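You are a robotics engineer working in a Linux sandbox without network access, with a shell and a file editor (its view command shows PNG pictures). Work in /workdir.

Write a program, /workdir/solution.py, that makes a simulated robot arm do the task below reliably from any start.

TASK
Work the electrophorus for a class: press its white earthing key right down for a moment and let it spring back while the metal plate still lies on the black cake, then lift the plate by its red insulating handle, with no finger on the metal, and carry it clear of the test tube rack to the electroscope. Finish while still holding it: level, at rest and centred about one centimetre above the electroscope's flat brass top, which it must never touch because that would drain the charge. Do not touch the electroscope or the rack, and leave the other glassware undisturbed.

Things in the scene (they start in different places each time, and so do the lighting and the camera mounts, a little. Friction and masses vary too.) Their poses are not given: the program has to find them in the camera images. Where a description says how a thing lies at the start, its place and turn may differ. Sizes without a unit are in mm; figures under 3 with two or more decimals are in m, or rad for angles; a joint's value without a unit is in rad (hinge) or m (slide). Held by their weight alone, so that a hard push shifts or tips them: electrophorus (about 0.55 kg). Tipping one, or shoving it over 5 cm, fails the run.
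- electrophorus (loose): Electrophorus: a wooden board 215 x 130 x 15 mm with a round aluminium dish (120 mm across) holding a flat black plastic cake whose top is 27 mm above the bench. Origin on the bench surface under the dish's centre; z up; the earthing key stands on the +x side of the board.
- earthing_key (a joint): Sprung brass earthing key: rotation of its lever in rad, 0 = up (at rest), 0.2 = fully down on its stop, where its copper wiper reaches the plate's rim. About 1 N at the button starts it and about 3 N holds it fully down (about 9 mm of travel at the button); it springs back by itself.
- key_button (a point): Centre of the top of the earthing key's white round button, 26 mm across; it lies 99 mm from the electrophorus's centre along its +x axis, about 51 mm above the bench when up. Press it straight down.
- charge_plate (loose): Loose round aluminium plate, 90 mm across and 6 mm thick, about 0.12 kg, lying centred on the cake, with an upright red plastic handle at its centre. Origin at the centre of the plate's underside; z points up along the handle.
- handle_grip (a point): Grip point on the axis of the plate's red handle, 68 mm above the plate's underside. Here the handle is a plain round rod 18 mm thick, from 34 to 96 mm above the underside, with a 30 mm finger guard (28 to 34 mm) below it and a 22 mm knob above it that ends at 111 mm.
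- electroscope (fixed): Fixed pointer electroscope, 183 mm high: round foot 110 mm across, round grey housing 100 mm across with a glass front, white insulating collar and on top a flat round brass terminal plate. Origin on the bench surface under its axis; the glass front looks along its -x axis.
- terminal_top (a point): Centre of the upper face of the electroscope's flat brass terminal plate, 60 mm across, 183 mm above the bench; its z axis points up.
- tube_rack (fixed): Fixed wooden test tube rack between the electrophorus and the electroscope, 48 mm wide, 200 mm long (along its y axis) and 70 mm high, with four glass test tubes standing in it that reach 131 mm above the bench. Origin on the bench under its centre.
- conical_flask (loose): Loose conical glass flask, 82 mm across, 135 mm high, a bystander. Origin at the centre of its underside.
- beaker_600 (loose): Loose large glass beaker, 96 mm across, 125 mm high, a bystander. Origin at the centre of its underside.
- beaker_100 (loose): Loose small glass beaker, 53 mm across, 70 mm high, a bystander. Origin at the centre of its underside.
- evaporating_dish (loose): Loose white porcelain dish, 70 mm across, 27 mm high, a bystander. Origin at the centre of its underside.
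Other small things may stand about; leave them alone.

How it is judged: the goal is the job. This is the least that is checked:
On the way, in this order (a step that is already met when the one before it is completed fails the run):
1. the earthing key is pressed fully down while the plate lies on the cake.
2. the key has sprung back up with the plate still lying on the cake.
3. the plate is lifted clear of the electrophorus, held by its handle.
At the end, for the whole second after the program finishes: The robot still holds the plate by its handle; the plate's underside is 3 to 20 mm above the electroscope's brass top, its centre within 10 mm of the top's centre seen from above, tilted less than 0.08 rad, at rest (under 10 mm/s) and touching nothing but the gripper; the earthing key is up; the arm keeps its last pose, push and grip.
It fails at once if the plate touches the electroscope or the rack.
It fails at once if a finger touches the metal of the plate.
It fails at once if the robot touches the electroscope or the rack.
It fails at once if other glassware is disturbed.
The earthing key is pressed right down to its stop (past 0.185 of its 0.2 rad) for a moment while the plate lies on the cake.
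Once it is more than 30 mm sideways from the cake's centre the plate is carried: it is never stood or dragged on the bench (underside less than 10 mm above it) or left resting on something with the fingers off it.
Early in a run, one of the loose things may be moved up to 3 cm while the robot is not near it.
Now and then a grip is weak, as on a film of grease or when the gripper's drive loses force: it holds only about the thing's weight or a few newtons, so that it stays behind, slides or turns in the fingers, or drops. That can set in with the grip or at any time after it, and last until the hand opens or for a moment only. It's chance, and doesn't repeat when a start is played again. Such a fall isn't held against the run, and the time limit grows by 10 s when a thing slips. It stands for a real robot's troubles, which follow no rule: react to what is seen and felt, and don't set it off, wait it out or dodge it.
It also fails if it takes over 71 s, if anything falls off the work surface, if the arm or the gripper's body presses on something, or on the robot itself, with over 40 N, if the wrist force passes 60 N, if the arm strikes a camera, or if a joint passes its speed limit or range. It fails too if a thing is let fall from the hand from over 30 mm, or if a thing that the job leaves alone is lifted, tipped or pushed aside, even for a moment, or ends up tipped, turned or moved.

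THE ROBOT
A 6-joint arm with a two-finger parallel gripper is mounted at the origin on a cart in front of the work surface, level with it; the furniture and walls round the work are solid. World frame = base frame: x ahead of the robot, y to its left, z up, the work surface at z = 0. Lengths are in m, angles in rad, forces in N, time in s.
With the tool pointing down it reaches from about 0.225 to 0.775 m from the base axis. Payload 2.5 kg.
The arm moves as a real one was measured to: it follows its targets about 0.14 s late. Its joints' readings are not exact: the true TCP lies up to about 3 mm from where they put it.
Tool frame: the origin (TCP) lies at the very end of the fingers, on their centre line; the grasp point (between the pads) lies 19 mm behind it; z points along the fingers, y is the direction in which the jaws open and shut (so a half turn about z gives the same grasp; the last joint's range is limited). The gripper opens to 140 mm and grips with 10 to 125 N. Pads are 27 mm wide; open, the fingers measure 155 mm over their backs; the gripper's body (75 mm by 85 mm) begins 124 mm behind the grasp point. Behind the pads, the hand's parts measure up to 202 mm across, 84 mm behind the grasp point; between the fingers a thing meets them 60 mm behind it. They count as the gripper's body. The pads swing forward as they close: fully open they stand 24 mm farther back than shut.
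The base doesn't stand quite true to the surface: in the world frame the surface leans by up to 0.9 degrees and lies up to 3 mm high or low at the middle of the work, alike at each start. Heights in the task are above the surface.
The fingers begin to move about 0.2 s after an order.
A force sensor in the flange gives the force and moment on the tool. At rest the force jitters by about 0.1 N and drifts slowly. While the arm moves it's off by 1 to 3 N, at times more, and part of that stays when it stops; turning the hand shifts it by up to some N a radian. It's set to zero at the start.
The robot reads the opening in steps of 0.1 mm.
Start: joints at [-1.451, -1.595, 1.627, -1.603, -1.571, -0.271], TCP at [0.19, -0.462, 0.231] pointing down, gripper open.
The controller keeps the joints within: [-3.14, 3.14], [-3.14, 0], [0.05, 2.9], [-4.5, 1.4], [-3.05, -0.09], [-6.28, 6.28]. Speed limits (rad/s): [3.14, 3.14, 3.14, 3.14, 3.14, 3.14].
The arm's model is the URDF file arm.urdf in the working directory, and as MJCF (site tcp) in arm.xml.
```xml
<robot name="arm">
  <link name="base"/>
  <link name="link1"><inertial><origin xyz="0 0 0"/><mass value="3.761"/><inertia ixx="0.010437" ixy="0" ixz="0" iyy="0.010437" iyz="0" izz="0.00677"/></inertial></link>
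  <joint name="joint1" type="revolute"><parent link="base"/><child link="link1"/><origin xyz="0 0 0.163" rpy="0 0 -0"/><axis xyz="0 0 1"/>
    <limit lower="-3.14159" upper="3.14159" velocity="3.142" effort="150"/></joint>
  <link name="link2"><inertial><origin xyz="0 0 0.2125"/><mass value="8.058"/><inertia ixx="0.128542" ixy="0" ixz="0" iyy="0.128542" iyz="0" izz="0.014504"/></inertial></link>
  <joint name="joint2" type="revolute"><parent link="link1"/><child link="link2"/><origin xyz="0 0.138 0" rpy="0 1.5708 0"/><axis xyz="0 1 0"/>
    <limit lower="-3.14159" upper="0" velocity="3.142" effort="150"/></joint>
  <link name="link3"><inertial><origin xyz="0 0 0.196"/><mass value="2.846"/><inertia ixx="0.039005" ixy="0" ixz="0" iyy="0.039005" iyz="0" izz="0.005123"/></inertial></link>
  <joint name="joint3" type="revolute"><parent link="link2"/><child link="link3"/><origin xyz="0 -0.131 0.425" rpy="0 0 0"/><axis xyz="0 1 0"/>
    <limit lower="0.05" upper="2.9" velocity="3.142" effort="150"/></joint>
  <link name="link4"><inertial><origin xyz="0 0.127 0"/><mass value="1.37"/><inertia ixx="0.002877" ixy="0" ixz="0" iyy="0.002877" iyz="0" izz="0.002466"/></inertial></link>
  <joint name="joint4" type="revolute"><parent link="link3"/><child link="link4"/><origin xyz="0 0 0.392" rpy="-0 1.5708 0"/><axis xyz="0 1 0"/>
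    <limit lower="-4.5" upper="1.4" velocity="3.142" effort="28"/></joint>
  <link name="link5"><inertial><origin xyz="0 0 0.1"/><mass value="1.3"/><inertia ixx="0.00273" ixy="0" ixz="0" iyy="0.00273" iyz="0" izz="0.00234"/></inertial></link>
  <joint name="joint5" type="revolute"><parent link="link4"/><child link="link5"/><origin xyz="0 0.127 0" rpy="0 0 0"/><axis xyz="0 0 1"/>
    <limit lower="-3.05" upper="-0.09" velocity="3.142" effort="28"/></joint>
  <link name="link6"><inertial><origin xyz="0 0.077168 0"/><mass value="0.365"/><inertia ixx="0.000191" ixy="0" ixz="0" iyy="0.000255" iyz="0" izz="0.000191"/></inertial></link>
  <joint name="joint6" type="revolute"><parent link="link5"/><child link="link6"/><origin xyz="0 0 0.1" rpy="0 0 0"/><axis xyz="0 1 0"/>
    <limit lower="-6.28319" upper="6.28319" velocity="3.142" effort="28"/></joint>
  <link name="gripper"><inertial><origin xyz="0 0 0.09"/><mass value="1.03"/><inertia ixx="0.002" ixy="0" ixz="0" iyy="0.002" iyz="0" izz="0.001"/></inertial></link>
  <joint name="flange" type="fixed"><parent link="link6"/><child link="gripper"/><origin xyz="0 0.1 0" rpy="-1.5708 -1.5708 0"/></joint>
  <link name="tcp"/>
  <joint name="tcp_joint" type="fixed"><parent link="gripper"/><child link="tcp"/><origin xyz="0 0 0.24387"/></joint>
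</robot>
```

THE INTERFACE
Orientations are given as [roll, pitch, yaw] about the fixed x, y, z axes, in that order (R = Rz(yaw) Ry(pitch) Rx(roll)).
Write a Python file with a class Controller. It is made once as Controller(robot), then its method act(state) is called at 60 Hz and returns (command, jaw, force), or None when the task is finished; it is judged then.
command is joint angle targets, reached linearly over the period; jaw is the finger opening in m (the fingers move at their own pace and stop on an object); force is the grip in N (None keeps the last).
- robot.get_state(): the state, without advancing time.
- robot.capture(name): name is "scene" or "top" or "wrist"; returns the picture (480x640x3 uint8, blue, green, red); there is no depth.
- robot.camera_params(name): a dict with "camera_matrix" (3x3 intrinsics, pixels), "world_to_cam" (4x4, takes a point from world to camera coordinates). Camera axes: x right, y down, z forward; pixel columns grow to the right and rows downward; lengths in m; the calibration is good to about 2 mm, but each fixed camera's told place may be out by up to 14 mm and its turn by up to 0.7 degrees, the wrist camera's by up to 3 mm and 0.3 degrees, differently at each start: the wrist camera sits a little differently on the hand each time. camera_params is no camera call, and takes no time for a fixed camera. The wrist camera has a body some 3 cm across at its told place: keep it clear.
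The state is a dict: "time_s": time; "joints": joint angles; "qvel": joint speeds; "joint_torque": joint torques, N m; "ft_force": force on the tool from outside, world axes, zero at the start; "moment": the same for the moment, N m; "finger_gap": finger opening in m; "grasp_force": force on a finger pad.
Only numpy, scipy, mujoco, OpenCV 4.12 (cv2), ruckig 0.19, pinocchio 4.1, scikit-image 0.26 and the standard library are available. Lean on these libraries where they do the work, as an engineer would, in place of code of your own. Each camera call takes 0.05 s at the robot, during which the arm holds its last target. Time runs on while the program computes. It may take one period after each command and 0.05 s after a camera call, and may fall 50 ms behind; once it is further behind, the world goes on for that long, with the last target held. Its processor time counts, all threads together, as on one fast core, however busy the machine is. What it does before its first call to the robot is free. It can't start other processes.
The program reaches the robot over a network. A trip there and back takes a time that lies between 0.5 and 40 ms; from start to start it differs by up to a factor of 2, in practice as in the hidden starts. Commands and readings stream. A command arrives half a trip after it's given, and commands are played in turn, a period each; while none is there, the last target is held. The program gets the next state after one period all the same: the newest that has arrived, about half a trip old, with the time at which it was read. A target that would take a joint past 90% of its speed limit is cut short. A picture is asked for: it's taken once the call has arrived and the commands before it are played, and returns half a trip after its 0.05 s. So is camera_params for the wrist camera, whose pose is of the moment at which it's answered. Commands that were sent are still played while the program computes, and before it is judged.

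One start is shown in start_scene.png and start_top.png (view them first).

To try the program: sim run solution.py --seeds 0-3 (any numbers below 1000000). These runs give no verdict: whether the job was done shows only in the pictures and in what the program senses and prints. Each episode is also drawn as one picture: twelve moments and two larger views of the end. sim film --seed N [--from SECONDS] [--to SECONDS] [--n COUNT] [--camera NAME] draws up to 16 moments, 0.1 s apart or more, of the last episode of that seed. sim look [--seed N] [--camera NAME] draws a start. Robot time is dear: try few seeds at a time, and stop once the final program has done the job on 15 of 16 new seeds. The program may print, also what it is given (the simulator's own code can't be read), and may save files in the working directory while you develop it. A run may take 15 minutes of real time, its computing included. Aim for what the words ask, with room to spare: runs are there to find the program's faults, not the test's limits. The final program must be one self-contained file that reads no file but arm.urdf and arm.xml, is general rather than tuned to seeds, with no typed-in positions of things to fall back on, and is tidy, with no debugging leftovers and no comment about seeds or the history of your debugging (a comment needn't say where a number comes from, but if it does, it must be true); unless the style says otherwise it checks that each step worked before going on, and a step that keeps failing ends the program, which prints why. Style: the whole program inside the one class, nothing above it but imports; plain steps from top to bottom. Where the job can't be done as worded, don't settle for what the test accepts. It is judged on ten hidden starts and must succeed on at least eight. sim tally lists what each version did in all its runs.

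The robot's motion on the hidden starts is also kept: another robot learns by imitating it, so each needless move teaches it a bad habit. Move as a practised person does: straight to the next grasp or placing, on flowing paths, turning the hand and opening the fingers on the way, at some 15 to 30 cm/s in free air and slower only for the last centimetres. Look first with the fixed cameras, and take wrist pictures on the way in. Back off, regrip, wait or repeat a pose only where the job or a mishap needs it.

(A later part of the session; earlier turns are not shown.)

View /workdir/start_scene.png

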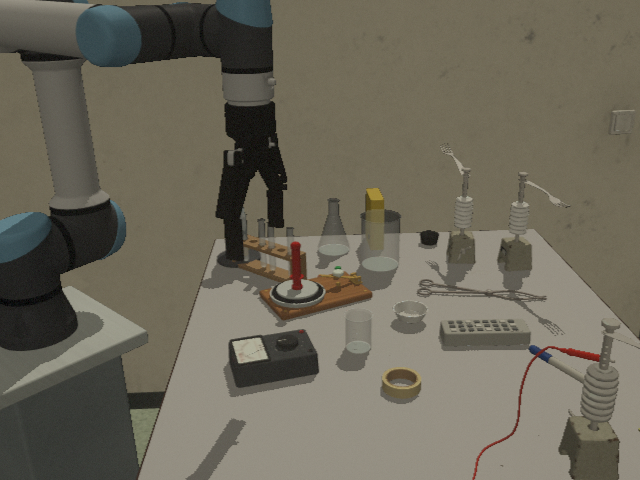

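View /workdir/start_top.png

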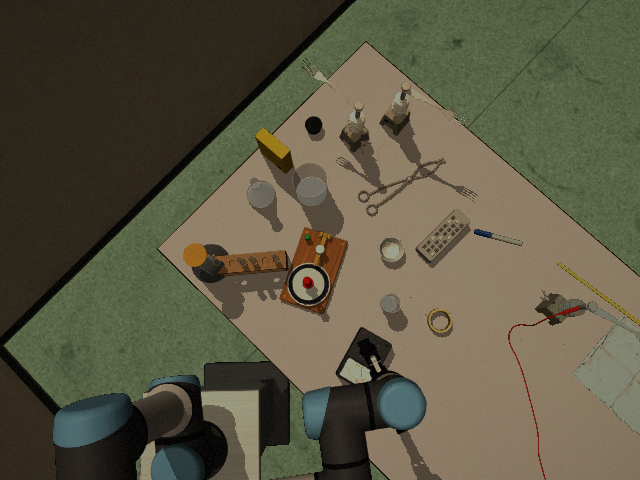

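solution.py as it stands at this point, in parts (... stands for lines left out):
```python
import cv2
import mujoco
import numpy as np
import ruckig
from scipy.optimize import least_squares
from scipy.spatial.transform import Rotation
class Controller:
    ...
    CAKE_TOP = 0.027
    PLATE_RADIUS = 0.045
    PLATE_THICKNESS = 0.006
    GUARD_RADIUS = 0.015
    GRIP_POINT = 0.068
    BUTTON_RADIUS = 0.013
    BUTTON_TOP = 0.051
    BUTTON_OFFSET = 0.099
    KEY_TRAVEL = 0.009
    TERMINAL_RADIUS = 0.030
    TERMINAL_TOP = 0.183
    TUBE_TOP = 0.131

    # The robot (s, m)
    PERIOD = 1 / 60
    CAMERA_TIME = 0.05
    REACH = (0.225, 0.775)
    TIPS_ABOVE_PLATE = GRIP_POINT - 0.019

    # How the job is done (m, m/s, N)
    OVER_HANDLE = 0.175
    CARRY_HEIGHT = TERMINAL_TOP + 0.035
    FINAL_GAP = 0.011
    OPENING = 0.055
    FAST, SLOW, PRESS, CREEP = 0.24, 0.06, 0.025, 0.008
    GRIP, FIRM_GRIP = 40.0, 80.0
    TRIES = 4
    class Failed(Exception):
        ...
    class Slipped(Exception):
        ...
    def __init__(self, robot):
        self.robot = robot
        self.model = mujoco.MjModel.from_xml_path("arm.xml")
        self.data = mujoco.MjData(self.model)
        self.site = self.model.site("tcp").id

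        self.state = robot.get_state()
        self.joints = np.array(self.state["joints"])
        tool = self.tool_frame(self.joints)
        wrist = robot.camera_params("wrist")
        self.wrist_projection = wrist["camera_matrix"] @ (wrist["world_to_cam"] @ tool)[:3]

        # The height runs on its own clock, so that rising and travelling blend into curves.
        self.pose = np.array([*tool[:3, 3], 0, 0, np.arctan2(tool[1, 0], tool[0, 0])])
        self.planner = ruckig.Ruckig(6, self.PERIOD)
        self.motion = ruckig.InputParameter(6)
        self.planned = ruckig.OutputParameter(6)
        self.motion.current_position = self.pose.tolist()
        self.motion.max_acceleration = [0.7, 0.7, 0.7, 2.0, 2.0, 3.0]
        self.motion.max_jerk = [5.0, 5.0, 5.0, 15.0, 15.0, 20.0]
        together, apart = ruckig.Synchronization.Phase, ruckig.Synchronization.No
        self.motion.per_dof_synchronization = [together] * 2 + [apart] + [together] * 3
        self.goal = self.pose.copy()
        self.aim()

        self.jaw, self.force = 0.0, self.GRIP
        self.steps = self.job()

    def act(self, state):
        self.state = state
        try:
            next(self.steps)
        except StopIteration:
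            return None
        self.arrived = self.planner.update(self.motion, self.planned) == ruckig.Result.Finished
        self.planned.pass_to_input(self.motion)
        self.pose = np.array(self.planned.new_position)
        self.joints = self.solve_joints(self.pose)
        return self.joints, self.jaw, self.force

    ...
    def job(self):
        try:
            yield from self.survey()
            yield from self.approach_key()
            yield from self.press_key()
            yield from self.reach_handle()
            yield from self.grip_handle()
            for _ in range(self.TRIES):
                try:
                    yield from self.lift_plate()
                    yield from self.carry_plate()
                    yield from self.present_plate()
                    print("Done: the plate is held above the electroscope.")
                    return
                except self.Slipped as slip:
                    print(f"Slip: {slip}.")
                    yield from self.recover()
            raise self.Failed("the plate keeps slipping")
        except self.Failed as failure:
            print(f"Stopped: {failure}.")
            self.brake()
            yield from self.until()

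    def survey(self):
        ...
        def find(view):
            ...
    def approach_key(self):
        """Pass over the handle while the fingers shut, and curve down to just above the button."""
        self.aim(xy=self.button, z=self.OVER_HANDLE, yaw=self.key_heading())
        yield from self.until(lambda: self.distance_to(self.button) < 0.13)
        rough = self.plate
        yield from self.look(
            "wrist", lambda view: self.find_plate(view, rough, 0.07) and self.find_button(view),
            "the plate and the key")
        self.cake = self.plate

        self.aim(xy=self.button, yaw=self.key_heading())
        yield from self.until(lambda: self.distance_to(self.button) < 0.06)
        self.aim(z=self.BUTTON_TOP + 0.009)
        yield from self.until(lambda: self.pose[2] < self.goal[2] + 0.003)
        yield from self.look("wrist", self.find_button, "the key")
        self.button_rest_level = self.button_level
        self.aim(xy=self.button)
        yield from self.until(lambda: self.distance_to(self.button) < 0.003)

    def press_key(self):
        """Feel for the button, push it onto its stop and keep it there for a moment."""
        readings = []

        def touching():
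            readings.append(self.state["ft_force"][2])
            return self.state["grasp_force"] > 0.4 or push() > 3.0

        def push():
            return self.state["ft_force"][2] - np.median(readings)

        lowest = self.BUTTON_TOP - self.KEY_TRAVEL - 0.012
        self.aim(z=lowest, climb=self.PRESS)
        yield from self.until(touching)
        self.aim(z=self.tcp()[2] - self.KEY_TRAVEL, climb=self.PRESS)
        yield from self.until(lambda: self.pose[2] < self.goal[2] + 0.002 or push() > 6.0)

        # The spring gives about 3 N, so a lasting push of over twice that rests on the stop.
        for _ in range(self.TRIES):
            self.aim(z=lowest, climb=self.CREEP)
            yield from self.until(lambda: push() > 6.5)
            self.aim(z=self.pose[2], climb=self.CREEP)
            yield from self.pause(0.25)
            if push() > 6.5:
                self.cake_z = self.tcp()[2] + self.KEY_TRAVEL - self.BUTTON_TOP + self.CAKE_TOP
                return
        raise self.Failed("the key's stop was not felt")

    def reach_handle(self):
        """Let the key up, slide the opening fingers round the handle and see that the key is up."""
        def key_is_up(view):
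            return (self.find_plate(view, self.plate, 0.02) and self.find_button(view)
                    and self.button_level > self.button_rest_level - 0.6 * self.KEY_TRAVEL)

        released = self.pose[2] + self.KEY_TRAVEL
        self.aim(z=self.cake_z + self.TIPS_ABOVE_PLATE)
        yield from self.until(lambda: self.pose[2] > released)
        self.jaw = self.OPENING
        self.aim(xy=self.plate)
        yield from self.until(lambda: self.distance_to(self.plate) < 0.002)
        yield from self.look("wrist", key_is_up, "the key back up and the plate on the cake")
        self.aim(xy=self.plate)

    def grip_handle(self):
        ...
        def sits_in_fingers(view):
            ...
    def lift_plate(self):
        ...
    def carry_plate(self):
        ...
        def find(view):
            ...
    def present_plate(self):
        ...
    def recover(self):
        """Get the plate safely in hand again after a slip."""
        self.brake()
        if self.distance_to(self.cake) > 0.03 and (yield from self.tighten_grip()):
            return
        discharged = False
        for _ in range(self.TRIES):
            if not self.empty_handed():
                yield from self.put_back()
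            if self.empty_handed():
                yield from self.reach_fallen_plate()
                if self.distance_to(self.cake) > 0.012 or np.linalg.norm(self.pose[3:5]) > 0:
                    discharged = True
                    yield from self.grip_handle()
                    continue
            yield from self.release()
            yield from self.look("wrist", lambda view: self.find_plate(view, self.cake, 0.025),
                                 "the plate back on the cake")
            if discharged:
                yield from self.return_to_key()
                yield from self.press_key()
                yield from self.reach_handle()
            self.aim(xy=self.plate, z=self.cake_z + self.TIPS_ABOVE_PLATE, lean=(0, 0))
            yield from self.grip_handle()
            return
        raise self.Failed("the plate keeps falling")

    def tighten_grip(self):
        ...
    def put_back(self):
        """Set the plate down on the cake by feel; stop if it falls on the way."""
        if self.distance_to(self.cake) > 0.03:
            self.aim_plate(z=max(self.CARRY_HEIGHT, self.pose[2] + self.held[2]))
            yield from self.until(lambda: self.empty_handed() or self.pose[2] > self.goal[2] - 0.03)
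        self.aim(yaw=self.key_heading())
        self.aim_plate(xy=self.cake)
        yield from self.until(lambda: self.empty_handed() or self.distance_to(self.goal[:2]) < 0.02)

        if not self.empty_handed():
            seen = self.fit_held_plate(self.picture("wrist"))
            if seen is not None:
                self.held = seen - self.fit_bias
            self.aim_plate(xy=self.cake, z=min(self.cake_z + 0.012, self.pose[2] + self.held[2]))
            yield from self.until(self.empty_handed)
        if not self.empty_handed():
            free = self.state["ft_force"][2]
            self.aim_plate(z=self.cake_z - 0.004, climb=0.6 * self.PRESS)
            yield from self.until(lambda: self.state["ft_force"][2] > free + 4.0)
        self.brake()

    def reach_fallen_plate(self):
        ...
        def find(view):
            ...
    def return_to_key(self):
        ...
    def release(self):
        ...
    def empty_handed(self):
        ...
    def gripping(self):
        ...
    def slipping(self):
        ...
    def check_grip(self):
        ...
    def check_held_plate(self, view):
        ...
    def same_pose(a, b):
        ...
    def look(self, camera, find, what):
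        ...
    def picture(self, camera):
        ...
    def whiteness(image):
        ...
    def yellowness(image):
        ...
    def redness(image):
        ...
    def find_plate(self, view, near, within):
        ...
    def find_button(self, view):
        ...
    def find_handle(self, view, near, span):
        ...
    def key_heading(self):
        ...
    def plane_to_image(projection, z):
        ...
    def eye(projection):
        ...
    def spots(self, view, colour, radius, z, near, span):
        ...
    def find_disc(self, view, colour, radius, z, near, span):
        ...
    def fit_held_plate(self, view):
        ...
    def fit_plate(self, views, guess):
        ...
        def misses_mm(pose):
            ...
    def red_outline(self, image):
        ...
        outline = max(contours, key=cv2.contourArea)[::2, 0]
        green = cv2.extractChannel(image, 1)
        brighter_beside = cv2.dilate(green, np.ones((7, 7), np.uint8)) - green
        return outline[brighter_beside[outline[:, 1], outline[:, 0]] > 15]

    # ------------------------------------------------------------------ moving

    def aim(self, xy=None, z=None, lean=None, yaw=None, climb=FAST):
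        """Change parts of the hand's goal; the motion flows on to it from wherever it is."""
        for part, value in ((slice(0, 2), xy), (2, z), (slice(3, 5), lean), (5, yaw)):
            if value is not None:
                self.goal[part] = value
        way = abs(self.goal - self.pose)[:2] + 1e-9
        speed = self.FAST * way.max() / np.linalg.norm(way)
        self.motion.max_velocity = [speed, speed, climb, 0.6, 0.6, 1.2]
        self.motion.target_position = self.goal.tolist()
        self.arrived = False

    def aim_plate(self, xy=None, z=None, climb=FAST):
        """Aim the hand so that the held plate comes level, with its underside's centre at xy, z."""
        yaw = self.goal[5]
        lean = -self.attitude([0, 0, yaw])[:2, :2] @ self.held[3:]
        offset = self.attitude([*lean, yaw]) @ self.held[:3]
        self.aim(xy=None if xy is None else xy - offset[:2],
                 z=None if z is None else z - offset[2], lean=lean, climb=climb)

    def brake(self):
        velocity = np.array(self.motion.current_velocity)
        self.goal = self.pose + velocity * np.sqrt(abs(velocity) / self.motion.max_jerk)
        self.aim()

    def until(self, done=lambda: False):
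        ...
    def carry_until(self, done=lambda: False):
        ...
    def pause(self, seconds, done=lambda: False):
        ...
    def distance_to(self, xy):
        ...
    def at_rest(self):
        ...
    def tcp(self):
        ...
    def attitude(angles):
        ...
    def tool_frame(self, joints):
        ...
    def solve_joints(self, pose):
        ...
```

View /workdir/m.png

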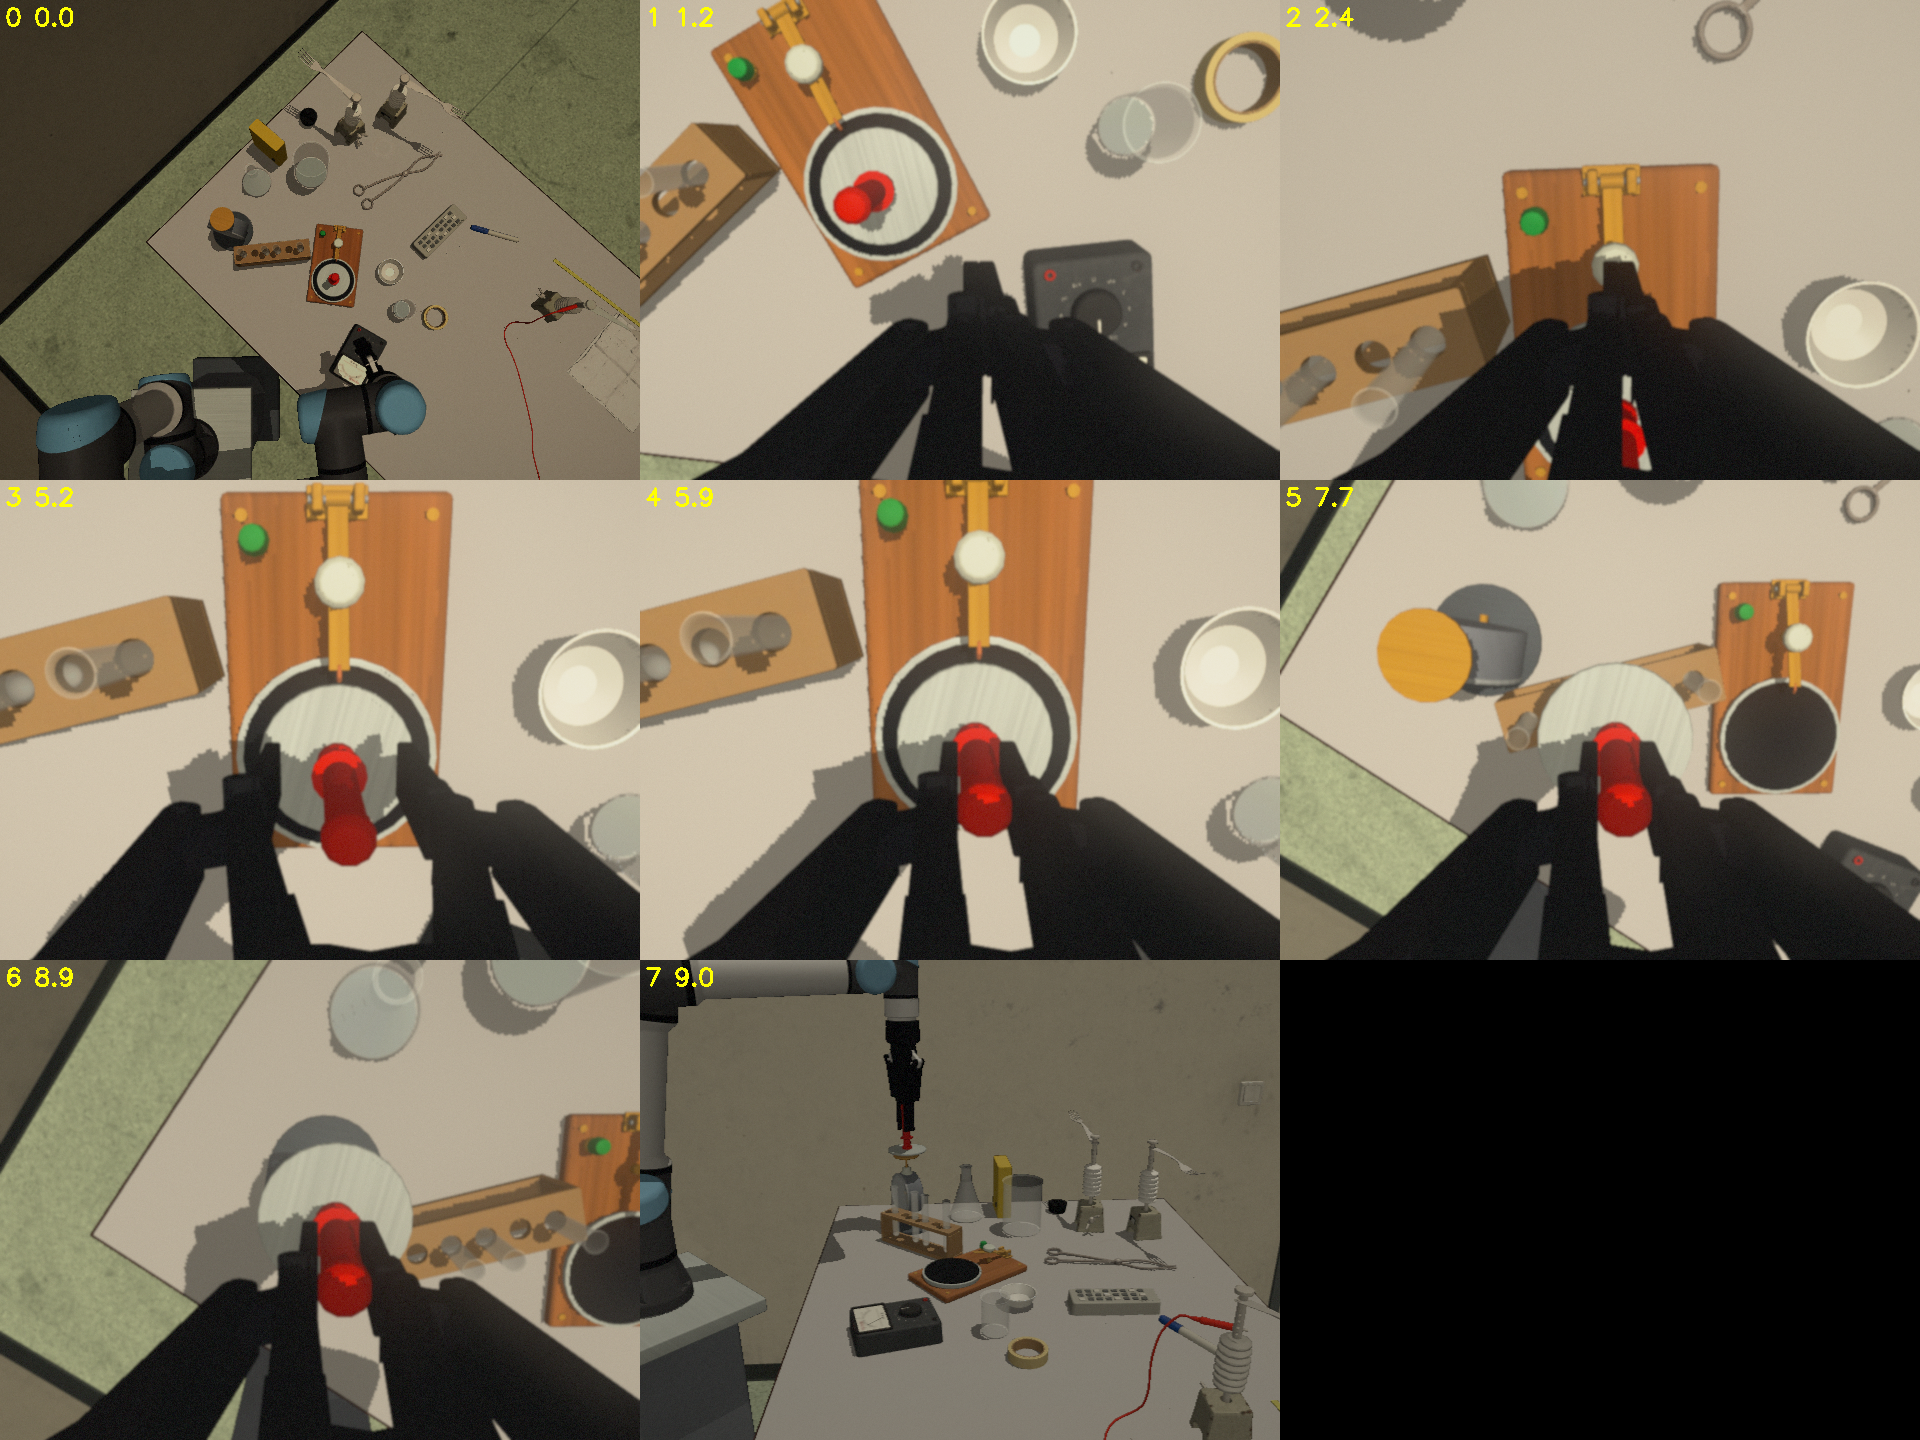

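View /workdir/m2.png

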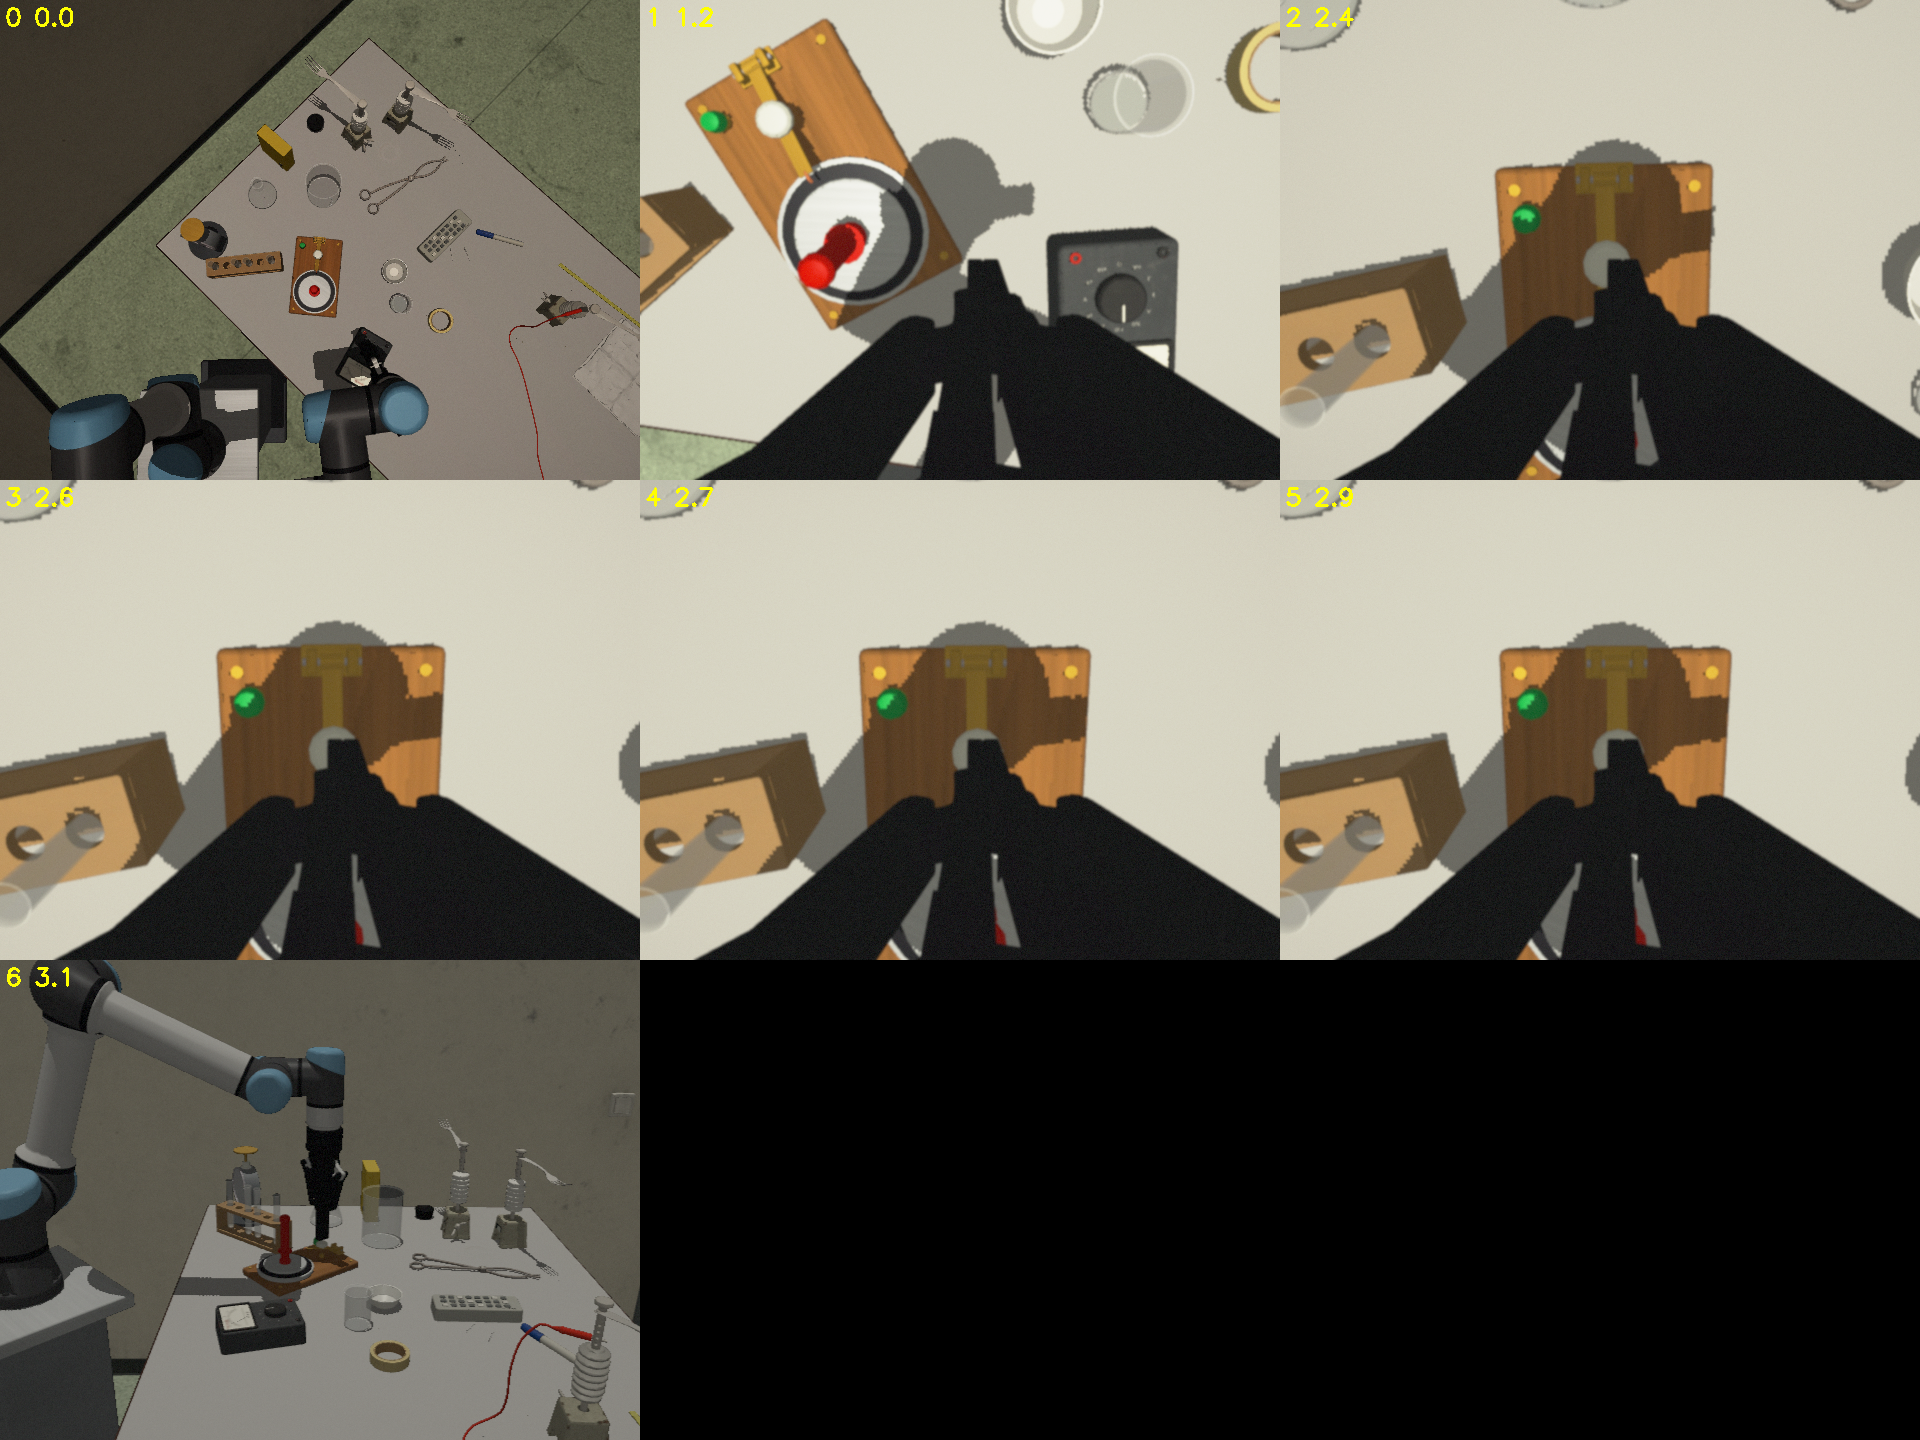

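```bash
cd /workdir; cat > ed.py <<'E'
s=open('solution.py').read()
def rep(a,b):
    global s
    assert s.count(a)==1,a
    s=s.replace(a,b)
def between(a,b,new):
    global s
    i=s.index(a); j=s.index(b,i); s=s[:i]+new+s[j:]
def save(): open('solution.py','w').write(s)
E
python3 - <<'E'
from ed import *
between("        # The height runs on","        self.goal = self.pose.copy()",'''        # Height has a planner of its own, so that rising and travelling blend into curves.
        self.pose = np.array([*tool[:3, 3], 0, 0, np.arctan2(tool[1, 0], tool[0, 0])])
        self.planners = []
        for axes in ([0, 1, 3, 4, 5], [2]):
            motion = ruckig.InputParameter(len(axes))
            motion.current_position = self.pose[axes].tolist()
            motion.max_acceleration = self.ACCELERATION[axes].tolist()
            motion.max_jerk = self.JERK[axes].tolist()
            self.planners.append((axes, ruckig.Ruckig(len(axes), self.PERIOD), motion,
                                  ruckig.OutputParameter(len(axes))))
        self.height_motion = motion
''')
between("        self.arrived = self.planner.update","        self.joints = self.solve",'''        self.arrived = True
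        for axes, planner, motion, planned in self.planners:
            self.arrived &= planner.update(motion, planned) == ruckig.Result.Finished
            planned.pass_to_input(motion)
            self.pose[axes] = planned.new_position
''')
rep("    TIPS_ABOVE_PLATE = GRIP_POINT - 0.019\n","""    TIPS_ABOVE_PLATE = GRIP_POINT - 0.019
    ACCELERATION = np.array([0.7, 0.7, 0.7, 2.0, 2.0, 3.0])
    JERK = np.array([5.0, 5.0, 5.0, 15.0, 15.0, 20.0])
""")
rep("    KEY_TRAVEL = 0.009\n","    KEY_TRAVEL = 0.009\n    KEY_SWING = 0.003  # the button's way towards the plate as it goes down\n")
between("        self.aim(z=self.BUTTON_TOP + 0.009)","    def press_key",'''        self.aim(z=self.BUTTON_TOP + 0.009)
        yield from self.until(lambda: self.pose[2] < self.BUTTON_TOP + 0.06)
        yield from self.look("wrist", self.find_button, "the key")
        self.rest_level = self.button_level
        self.aim(xy=self.button, onward=self.PRESS)
        yield from self.until(lambda: self.pose[2] <= self.goal[2])

''')
rep("        self.cake = self.plate\n","        self.cake, self.rest_offset = self.plate, np.linalg.norm(self.button - self.plate)\n")
between("        lowest = self.BUTTON_TOP","                self.cake_z =",'''        lowest = self.BUTTON_TOP - self.KEY_TRAVEL - 0.012
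        yield from self.sink(self.PRESS, lowest, touching)
        # Going along with the button's arc keeps the push straight down and the board in place.
        self.aim(xy=self.button + (self.plate - self.button) * self.KEY_SWING / self.BUTTON_OFFSET)
        yield from self.sink(self.PRESS, self.tcp()[2] - 0.7 * self.KEY_TRAVEL, on_stop)
        for _ in range(self.TRIES):
            yield from self.sink(self.CREEP, lowest, on_stop)
            self.brake()
            yield from self.pause(0.25)
            if on_stop():
''')
rep('''np.median(readings)
''','''np.median(readings)

        def on_stop():
            return push() > 7.5  # the spring alone gives about 3 N
''')
between("            return (self.find_plate(view, self.plate, 0.02)","        released =",'''            if not (self.find_plate(view, self.plate, 0.02) and self.find_button(view)):
                return False
            lower = self.button_level < self.rest_level - 0.6 * self.KEY_TRAVEL
            nearer = np.linalg.norm(self.button - self.plate) < self.rest_offset - self.KEY_SWING / 2
            return not (lower and nearer)

''')
rep("self.distance_to(self.plate) < 0.002)","self.distance_to(self.plate) < 0.005)")
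between("            self.aim_plate(z=self.cake_z - 0.004","        self.brake()",'''            yield from self.sink(0.6 * self.PRESS, self.cake_z - self.held[2] - 0.006,
                                 lambda: self.state["ft_force"][2] > free + 4.0)
''')
between("    def aim(self","    def aim_plate",'''    def aim(self, xy=None, z=None, lean=None, yaw=None, climb=FAST, onward=0.0):
        """Change parts of the hand's goal; it flows on there and arrives sinking at speed onward."""
        for part, value in ((slice(0, 2), xy), (2, z), (slice(3, 5), lean), (5, yaw)):
            if value is not None:
                self.goal[part] = value
        way = abs(self.goal - self.pose)[:2] + 1e-9
        speed = self.FAST * way.max() / np.linalg.norm(way)
        for axes, _, motion, _ in self.planners:
            motion.control_interface = ruckig.ControlInterface.Position
            motion.synchronization = ruckig.Synchronization.Phase
            motion.max_velocity = np.array([speed, speed, climb, 0.6, 0.6, 1.2])[axes].tolist()
            motion.target_position = self.goal[axes].tolist()
            motion.target_velocity = [0.0] * len(axes)
        self.height_motion.target_velocity = [-onward]
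        self.arrived = False

''')
between("    def brake(self","    def until",'''    def sink(self, speed, lowest, done):
        """Go down steadily until done() or the height lowest; the hand is left moving."""
        self.height_motion.control_interface = ruckig.ControlInterface.Velocity
        self.height_motion.target_velocity = [-speed]
        while not done() and self.pose[2] > lowest:
            yield

    def brake(self):
        """Stop as soon as is smooth, and make that place the goal."""
        for axes, planner, motion, _ in self.planners:
            motion.control_interface = ruckig.ControlInterface.Velocity
            motion.target_velocity = [0.0] * len(axes)
            stop = ruckig.Trajectory(len(axes))
            planner.calculate(motion, stop)
            self.goal[axes] = stop.at_time(stop.duration)[0]
        self.arrived = False

''')
rep("            motion.synchronization = ruckig.Synchronization.Phase\n","")
rep("            motion.current_position =","            motion.synchronization = ruckig.Synchronization.Phase\n            motion.current_position =")
save()
E
sed -i 's/cmd=s.pose,/cmd=s.pose.copy(),/' wrap.txt
cat solution.py wrap.txt > dev.py; sim run dev.py --seeds 3-8
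```

```text
seed 3: ran (9.92 s, 0.06 s of it while the program computed)
  peaks (forces smoothed over 0.04 s; joint_speed as a share of its limit): {'wrist_N': 18.32, 'joint_speed': 0.2}
  printed:
    log 16358
    0.07 disc 0.03 [556.4 -28.6 162.2]
    0.07 disc 0.045 [ 408.2 -327.9   -2.6]
    0.07 disc 0.013 [ 507.1 -338.3  -92.6]
    1.30 disc 0.045 [ 407.2 -317.7   31.4]
    1.30 disc 0.013 [ 505.9 -329.    47.9]
    2.17 disc 0.013 [ 507.2 -328.9   52. ]
    4.98 disc 0.045 [ 410.2 -318.2   32.1]
    4.98 disc 0.013 [ 508.6 -329.5   44.8]
    5.46 fit [ -1.3  -0.8 -52.3   7.8 -22. ] 19.7
    7.22 fit [ -1.   -0.6 -51.   11.6 -19.7] 19.7
    7.22 disc 0.03 [555.6 -19.5 181.8]
    8.56 fit [ -1.1  -0.8 -52.    6.  -21.9] 19.7
    Done: the plate is held above the electroscope.
    cake_z 0.027115757055002455 term_z 0.18295389515514612 [556.9 -18.8 242.9]
seed 4: ran (10.06 s, 0.07 s of it while the program computed)
  peaks (forces smoothed over 0.04 s; joint_speed as a share of its limit): {'wrist_N': 17.61, 'joint_speed': 0.19}
  printed:
    log 69378
    0.07 disc 0.03 [531.9 -12.7 150.9]
    0.07 disc 0.045 [ 431.3 -320.3   -3.9]
    0.07 disc 0.013 [ 521.7 -355.4  -56. ]
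    1.36 disc 0.045 [ 443.3 -327.    27.7]
    1.36 disc 0.013 [ 534.4 -361.1   41.6]
    2.27 disc 0.013 [ 536.3 -361.9   40.1]
    5.09 disc 0.045 [ 444.2 -327.8   27.5]
    5.09 disc 0.013 [ 535.4 -361.8   39.8]
    5.60 fit [ -1.7  -0.6 -53.4  10.1 -11.7] 19.7
    7.40 fit [ -1.7  -0.8 -54.5   9.9 -14.6] 19.7
    7.40 disc 0.03 [540.7 -13.3 178.5]
    8.70 fit [ -1.6  -0.7 -54.1  10.5 -17.4] 19.7
    Done: the plate is held above the electroscope.
    cake_z 0.02725626751470005 term_z 0.18378331418211855 [542.4 -13.3 243.7]
seed 5: ran (9.97 s, 0.06 s of it while the program computed)
  peaks (forces smoothed over 0.04 s; joint_speed as a share of its limit): {'wrist_N': 17.25, 'joint_speed': 0.19}
  printed:
    log 66422
    0.07 disc 0.03 [552.3 -90.6 152.1]
    0.07 disc 0.045 [ 460.4 -369.6   -9.5]
    0.07 disc 0.013 [ 555.6 -390.3  -64.9]
    1.43 disc 0.045 [ 463.5 -374.    28.1]
    1.43 disc 0.013 [ 558.7 -394.8   42.8]
    2.31 disc 0.013 [ 561.6 -393.3   44.8]
    5.15 disc 0.045 [ 467.2 -373.2   28.5]
    5.15 disc 0.013 [ 562.5 -393.9   43. ]
    5.63 fit [ -1.9  -1.3 -53.3  11.7 -10. ] 19.7
    7.30 fit [ -1.5  -1.  -52.2  13.4  -7.6] 19.7
    7.30 disc 0.03 [554.9 -89.1 178.4]
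    8.62 fit [ -1.6  -1.  -53.7  12.9 -14.2] 19.7
    Done: the plate is held above the electroscope.
    cake_z 0.027325683489138042 term_z 0.18329910840776031 [557.  -88.1 243.2]
seed 6: ran (9.95 s, 0.06 s of it while the program computed)
  peaks (forces smoothed over 0.04 s; joint_speed as a share of its limit): {'wrist_N': 17.36, 'joint_speed': 0.19}
  printed:
    log 85762
    0.07 disc 0.03 [545.1 -98.2 161.2]
    0.07 disc 0.045 [ 437.2 -391.     8.6]
    0.07 disc 0.013 [ 532.6 -411.4  -69.3]
    1.34 disc 0.045 [ 435.9 -387.3   31.3]
    1.34 disc 0.013 [ 531.1 -408.8   44.6]
    2.21 disc 0.013 [ 531.9 -409.4   44.7]
    5.04 disc 0.045 [ 438.6 -388.8   31. ]
    5.04 disc 0.013 [ 534.1 -410.1   44.7]
    5.54 fit [ -1.2  -1.3 -49.6  12.1 -12.8] 19.7
    7.26 fit [ -1.1  -1.1 -49.   13.6 -11.1] 19.7
    7.26 disc 0.03 [546.1 -95.9 181.1]
    8.57 fit [ -1.5  -1.2 -51.4  14.1 -18.2] 19.7
    Done: the plate is held above the electroscope.
    cake_z 0.026908138952105105 term_z 0.1829636854944722 [547.5 -94.9 242.9]
seed 7: ran (10.24 s, 0.06 s of it while the program computed)
  peaks (forces smoothed over 0.04 s; joint_speed as a share of its limit): {'wrist_N': 17.68, 'joint_speed': 0.2}
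  printed:
    log 74313
    0.07 disc 0.03 [544.8 -10.4 165.2]
    0.07 disc 0.045 [ 462.  -366.2    0.2]
    0.07 disc 0.013 [ 552.2 -403.   -39. ]
    1.43 disc 0.045 [ 458.4 -366.    29.7]
    1.43 disc 0.013 [ 548.6 -403.4   45.4]
    2.29 disc 0.013 [ 548.2 -404.7   48.5]
    5.10 disc 0.045 [ 459.2 -367.8   31.2]
    5.10 disc 0.013 [ 549.5 -405.2   44.8]
    5.62 fit [ -2.6  -0.2 -54.4  10.2 -19.2] 19.8
    7.58 fit [ -2.4  -0.2 -53.2  10.  -17. ] 19.7
    7.58 disc 0.03 [543.1  -8.2 181.5]
    8.88 fit [ -2.3  -0.1 -53.1   8.9 -22.6] 19.7
    Done: the plate is held above the electroscope.
    cake_z 0.027060666166692966 term_z 0.18321007306263407 [545.6  -9.  243.2]
seed 8: ran (10.06 s, 0.05 s of it while the program computed)
  peaks (forces smoothed over 0.04 s; joint_speed as a share of its limit): {'wrist_N': 17.36, 'joint_speed': 0.19}
  printed:
    log 04353
    0.07 disc 0.03 [604.5 -71.  165.3]
    0.07 disc 0.045 [ 436.1 -361.4   13.5]
    0.07 disc 0.013 [ 533.9 -365.1  -99.5]
    1.36 disc 0.045 [ 435.9 -355.5   30.8]
    1.36 disc 0.013 [ 533.1 -359.2   47.1]
    2.23 disc 0.013 [ 533.8 -359.2   47.7]
    5.06 disc 0.045 [ 437.  -355.8   31.2]
    5.06 disc 0.013 [ 534.3 -359.5   44.8]
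    5.57 fit [ -3.6  -0.9 -61.9   3.2 -45. ] 19.7
    7.36 fit [ -3.3  -0.7 -60.6   5.6 -38.4] 19.7
    7.36 disc 0.03 [601.8 -64.9 178.4]
    8.70 fit [ -3.4  -0.9 -61.5   3.9 -41.9] 19.7
    Done: the plate is held above the electroscope.
    cake_z 0.027262973872093744 term_z 0.1818462270197906 [605.4 -64.1 241.8]
seed 3 drawn, picture: /workdir/pics/film_13_3.png
seed 4 drawn, picture: /workdir/pics/film_13_4.png
seed 5 drawn, picture: /workdir/pics/film_13_5.png
seed 6 drawn, picture: /workdir/pics/film_13_6.png
seed 7 drawn, picture: /workdir/pics/film_13_7.png
seed 8 drawn, picture: /workdir/pics/film_13_8.png
6 run
```

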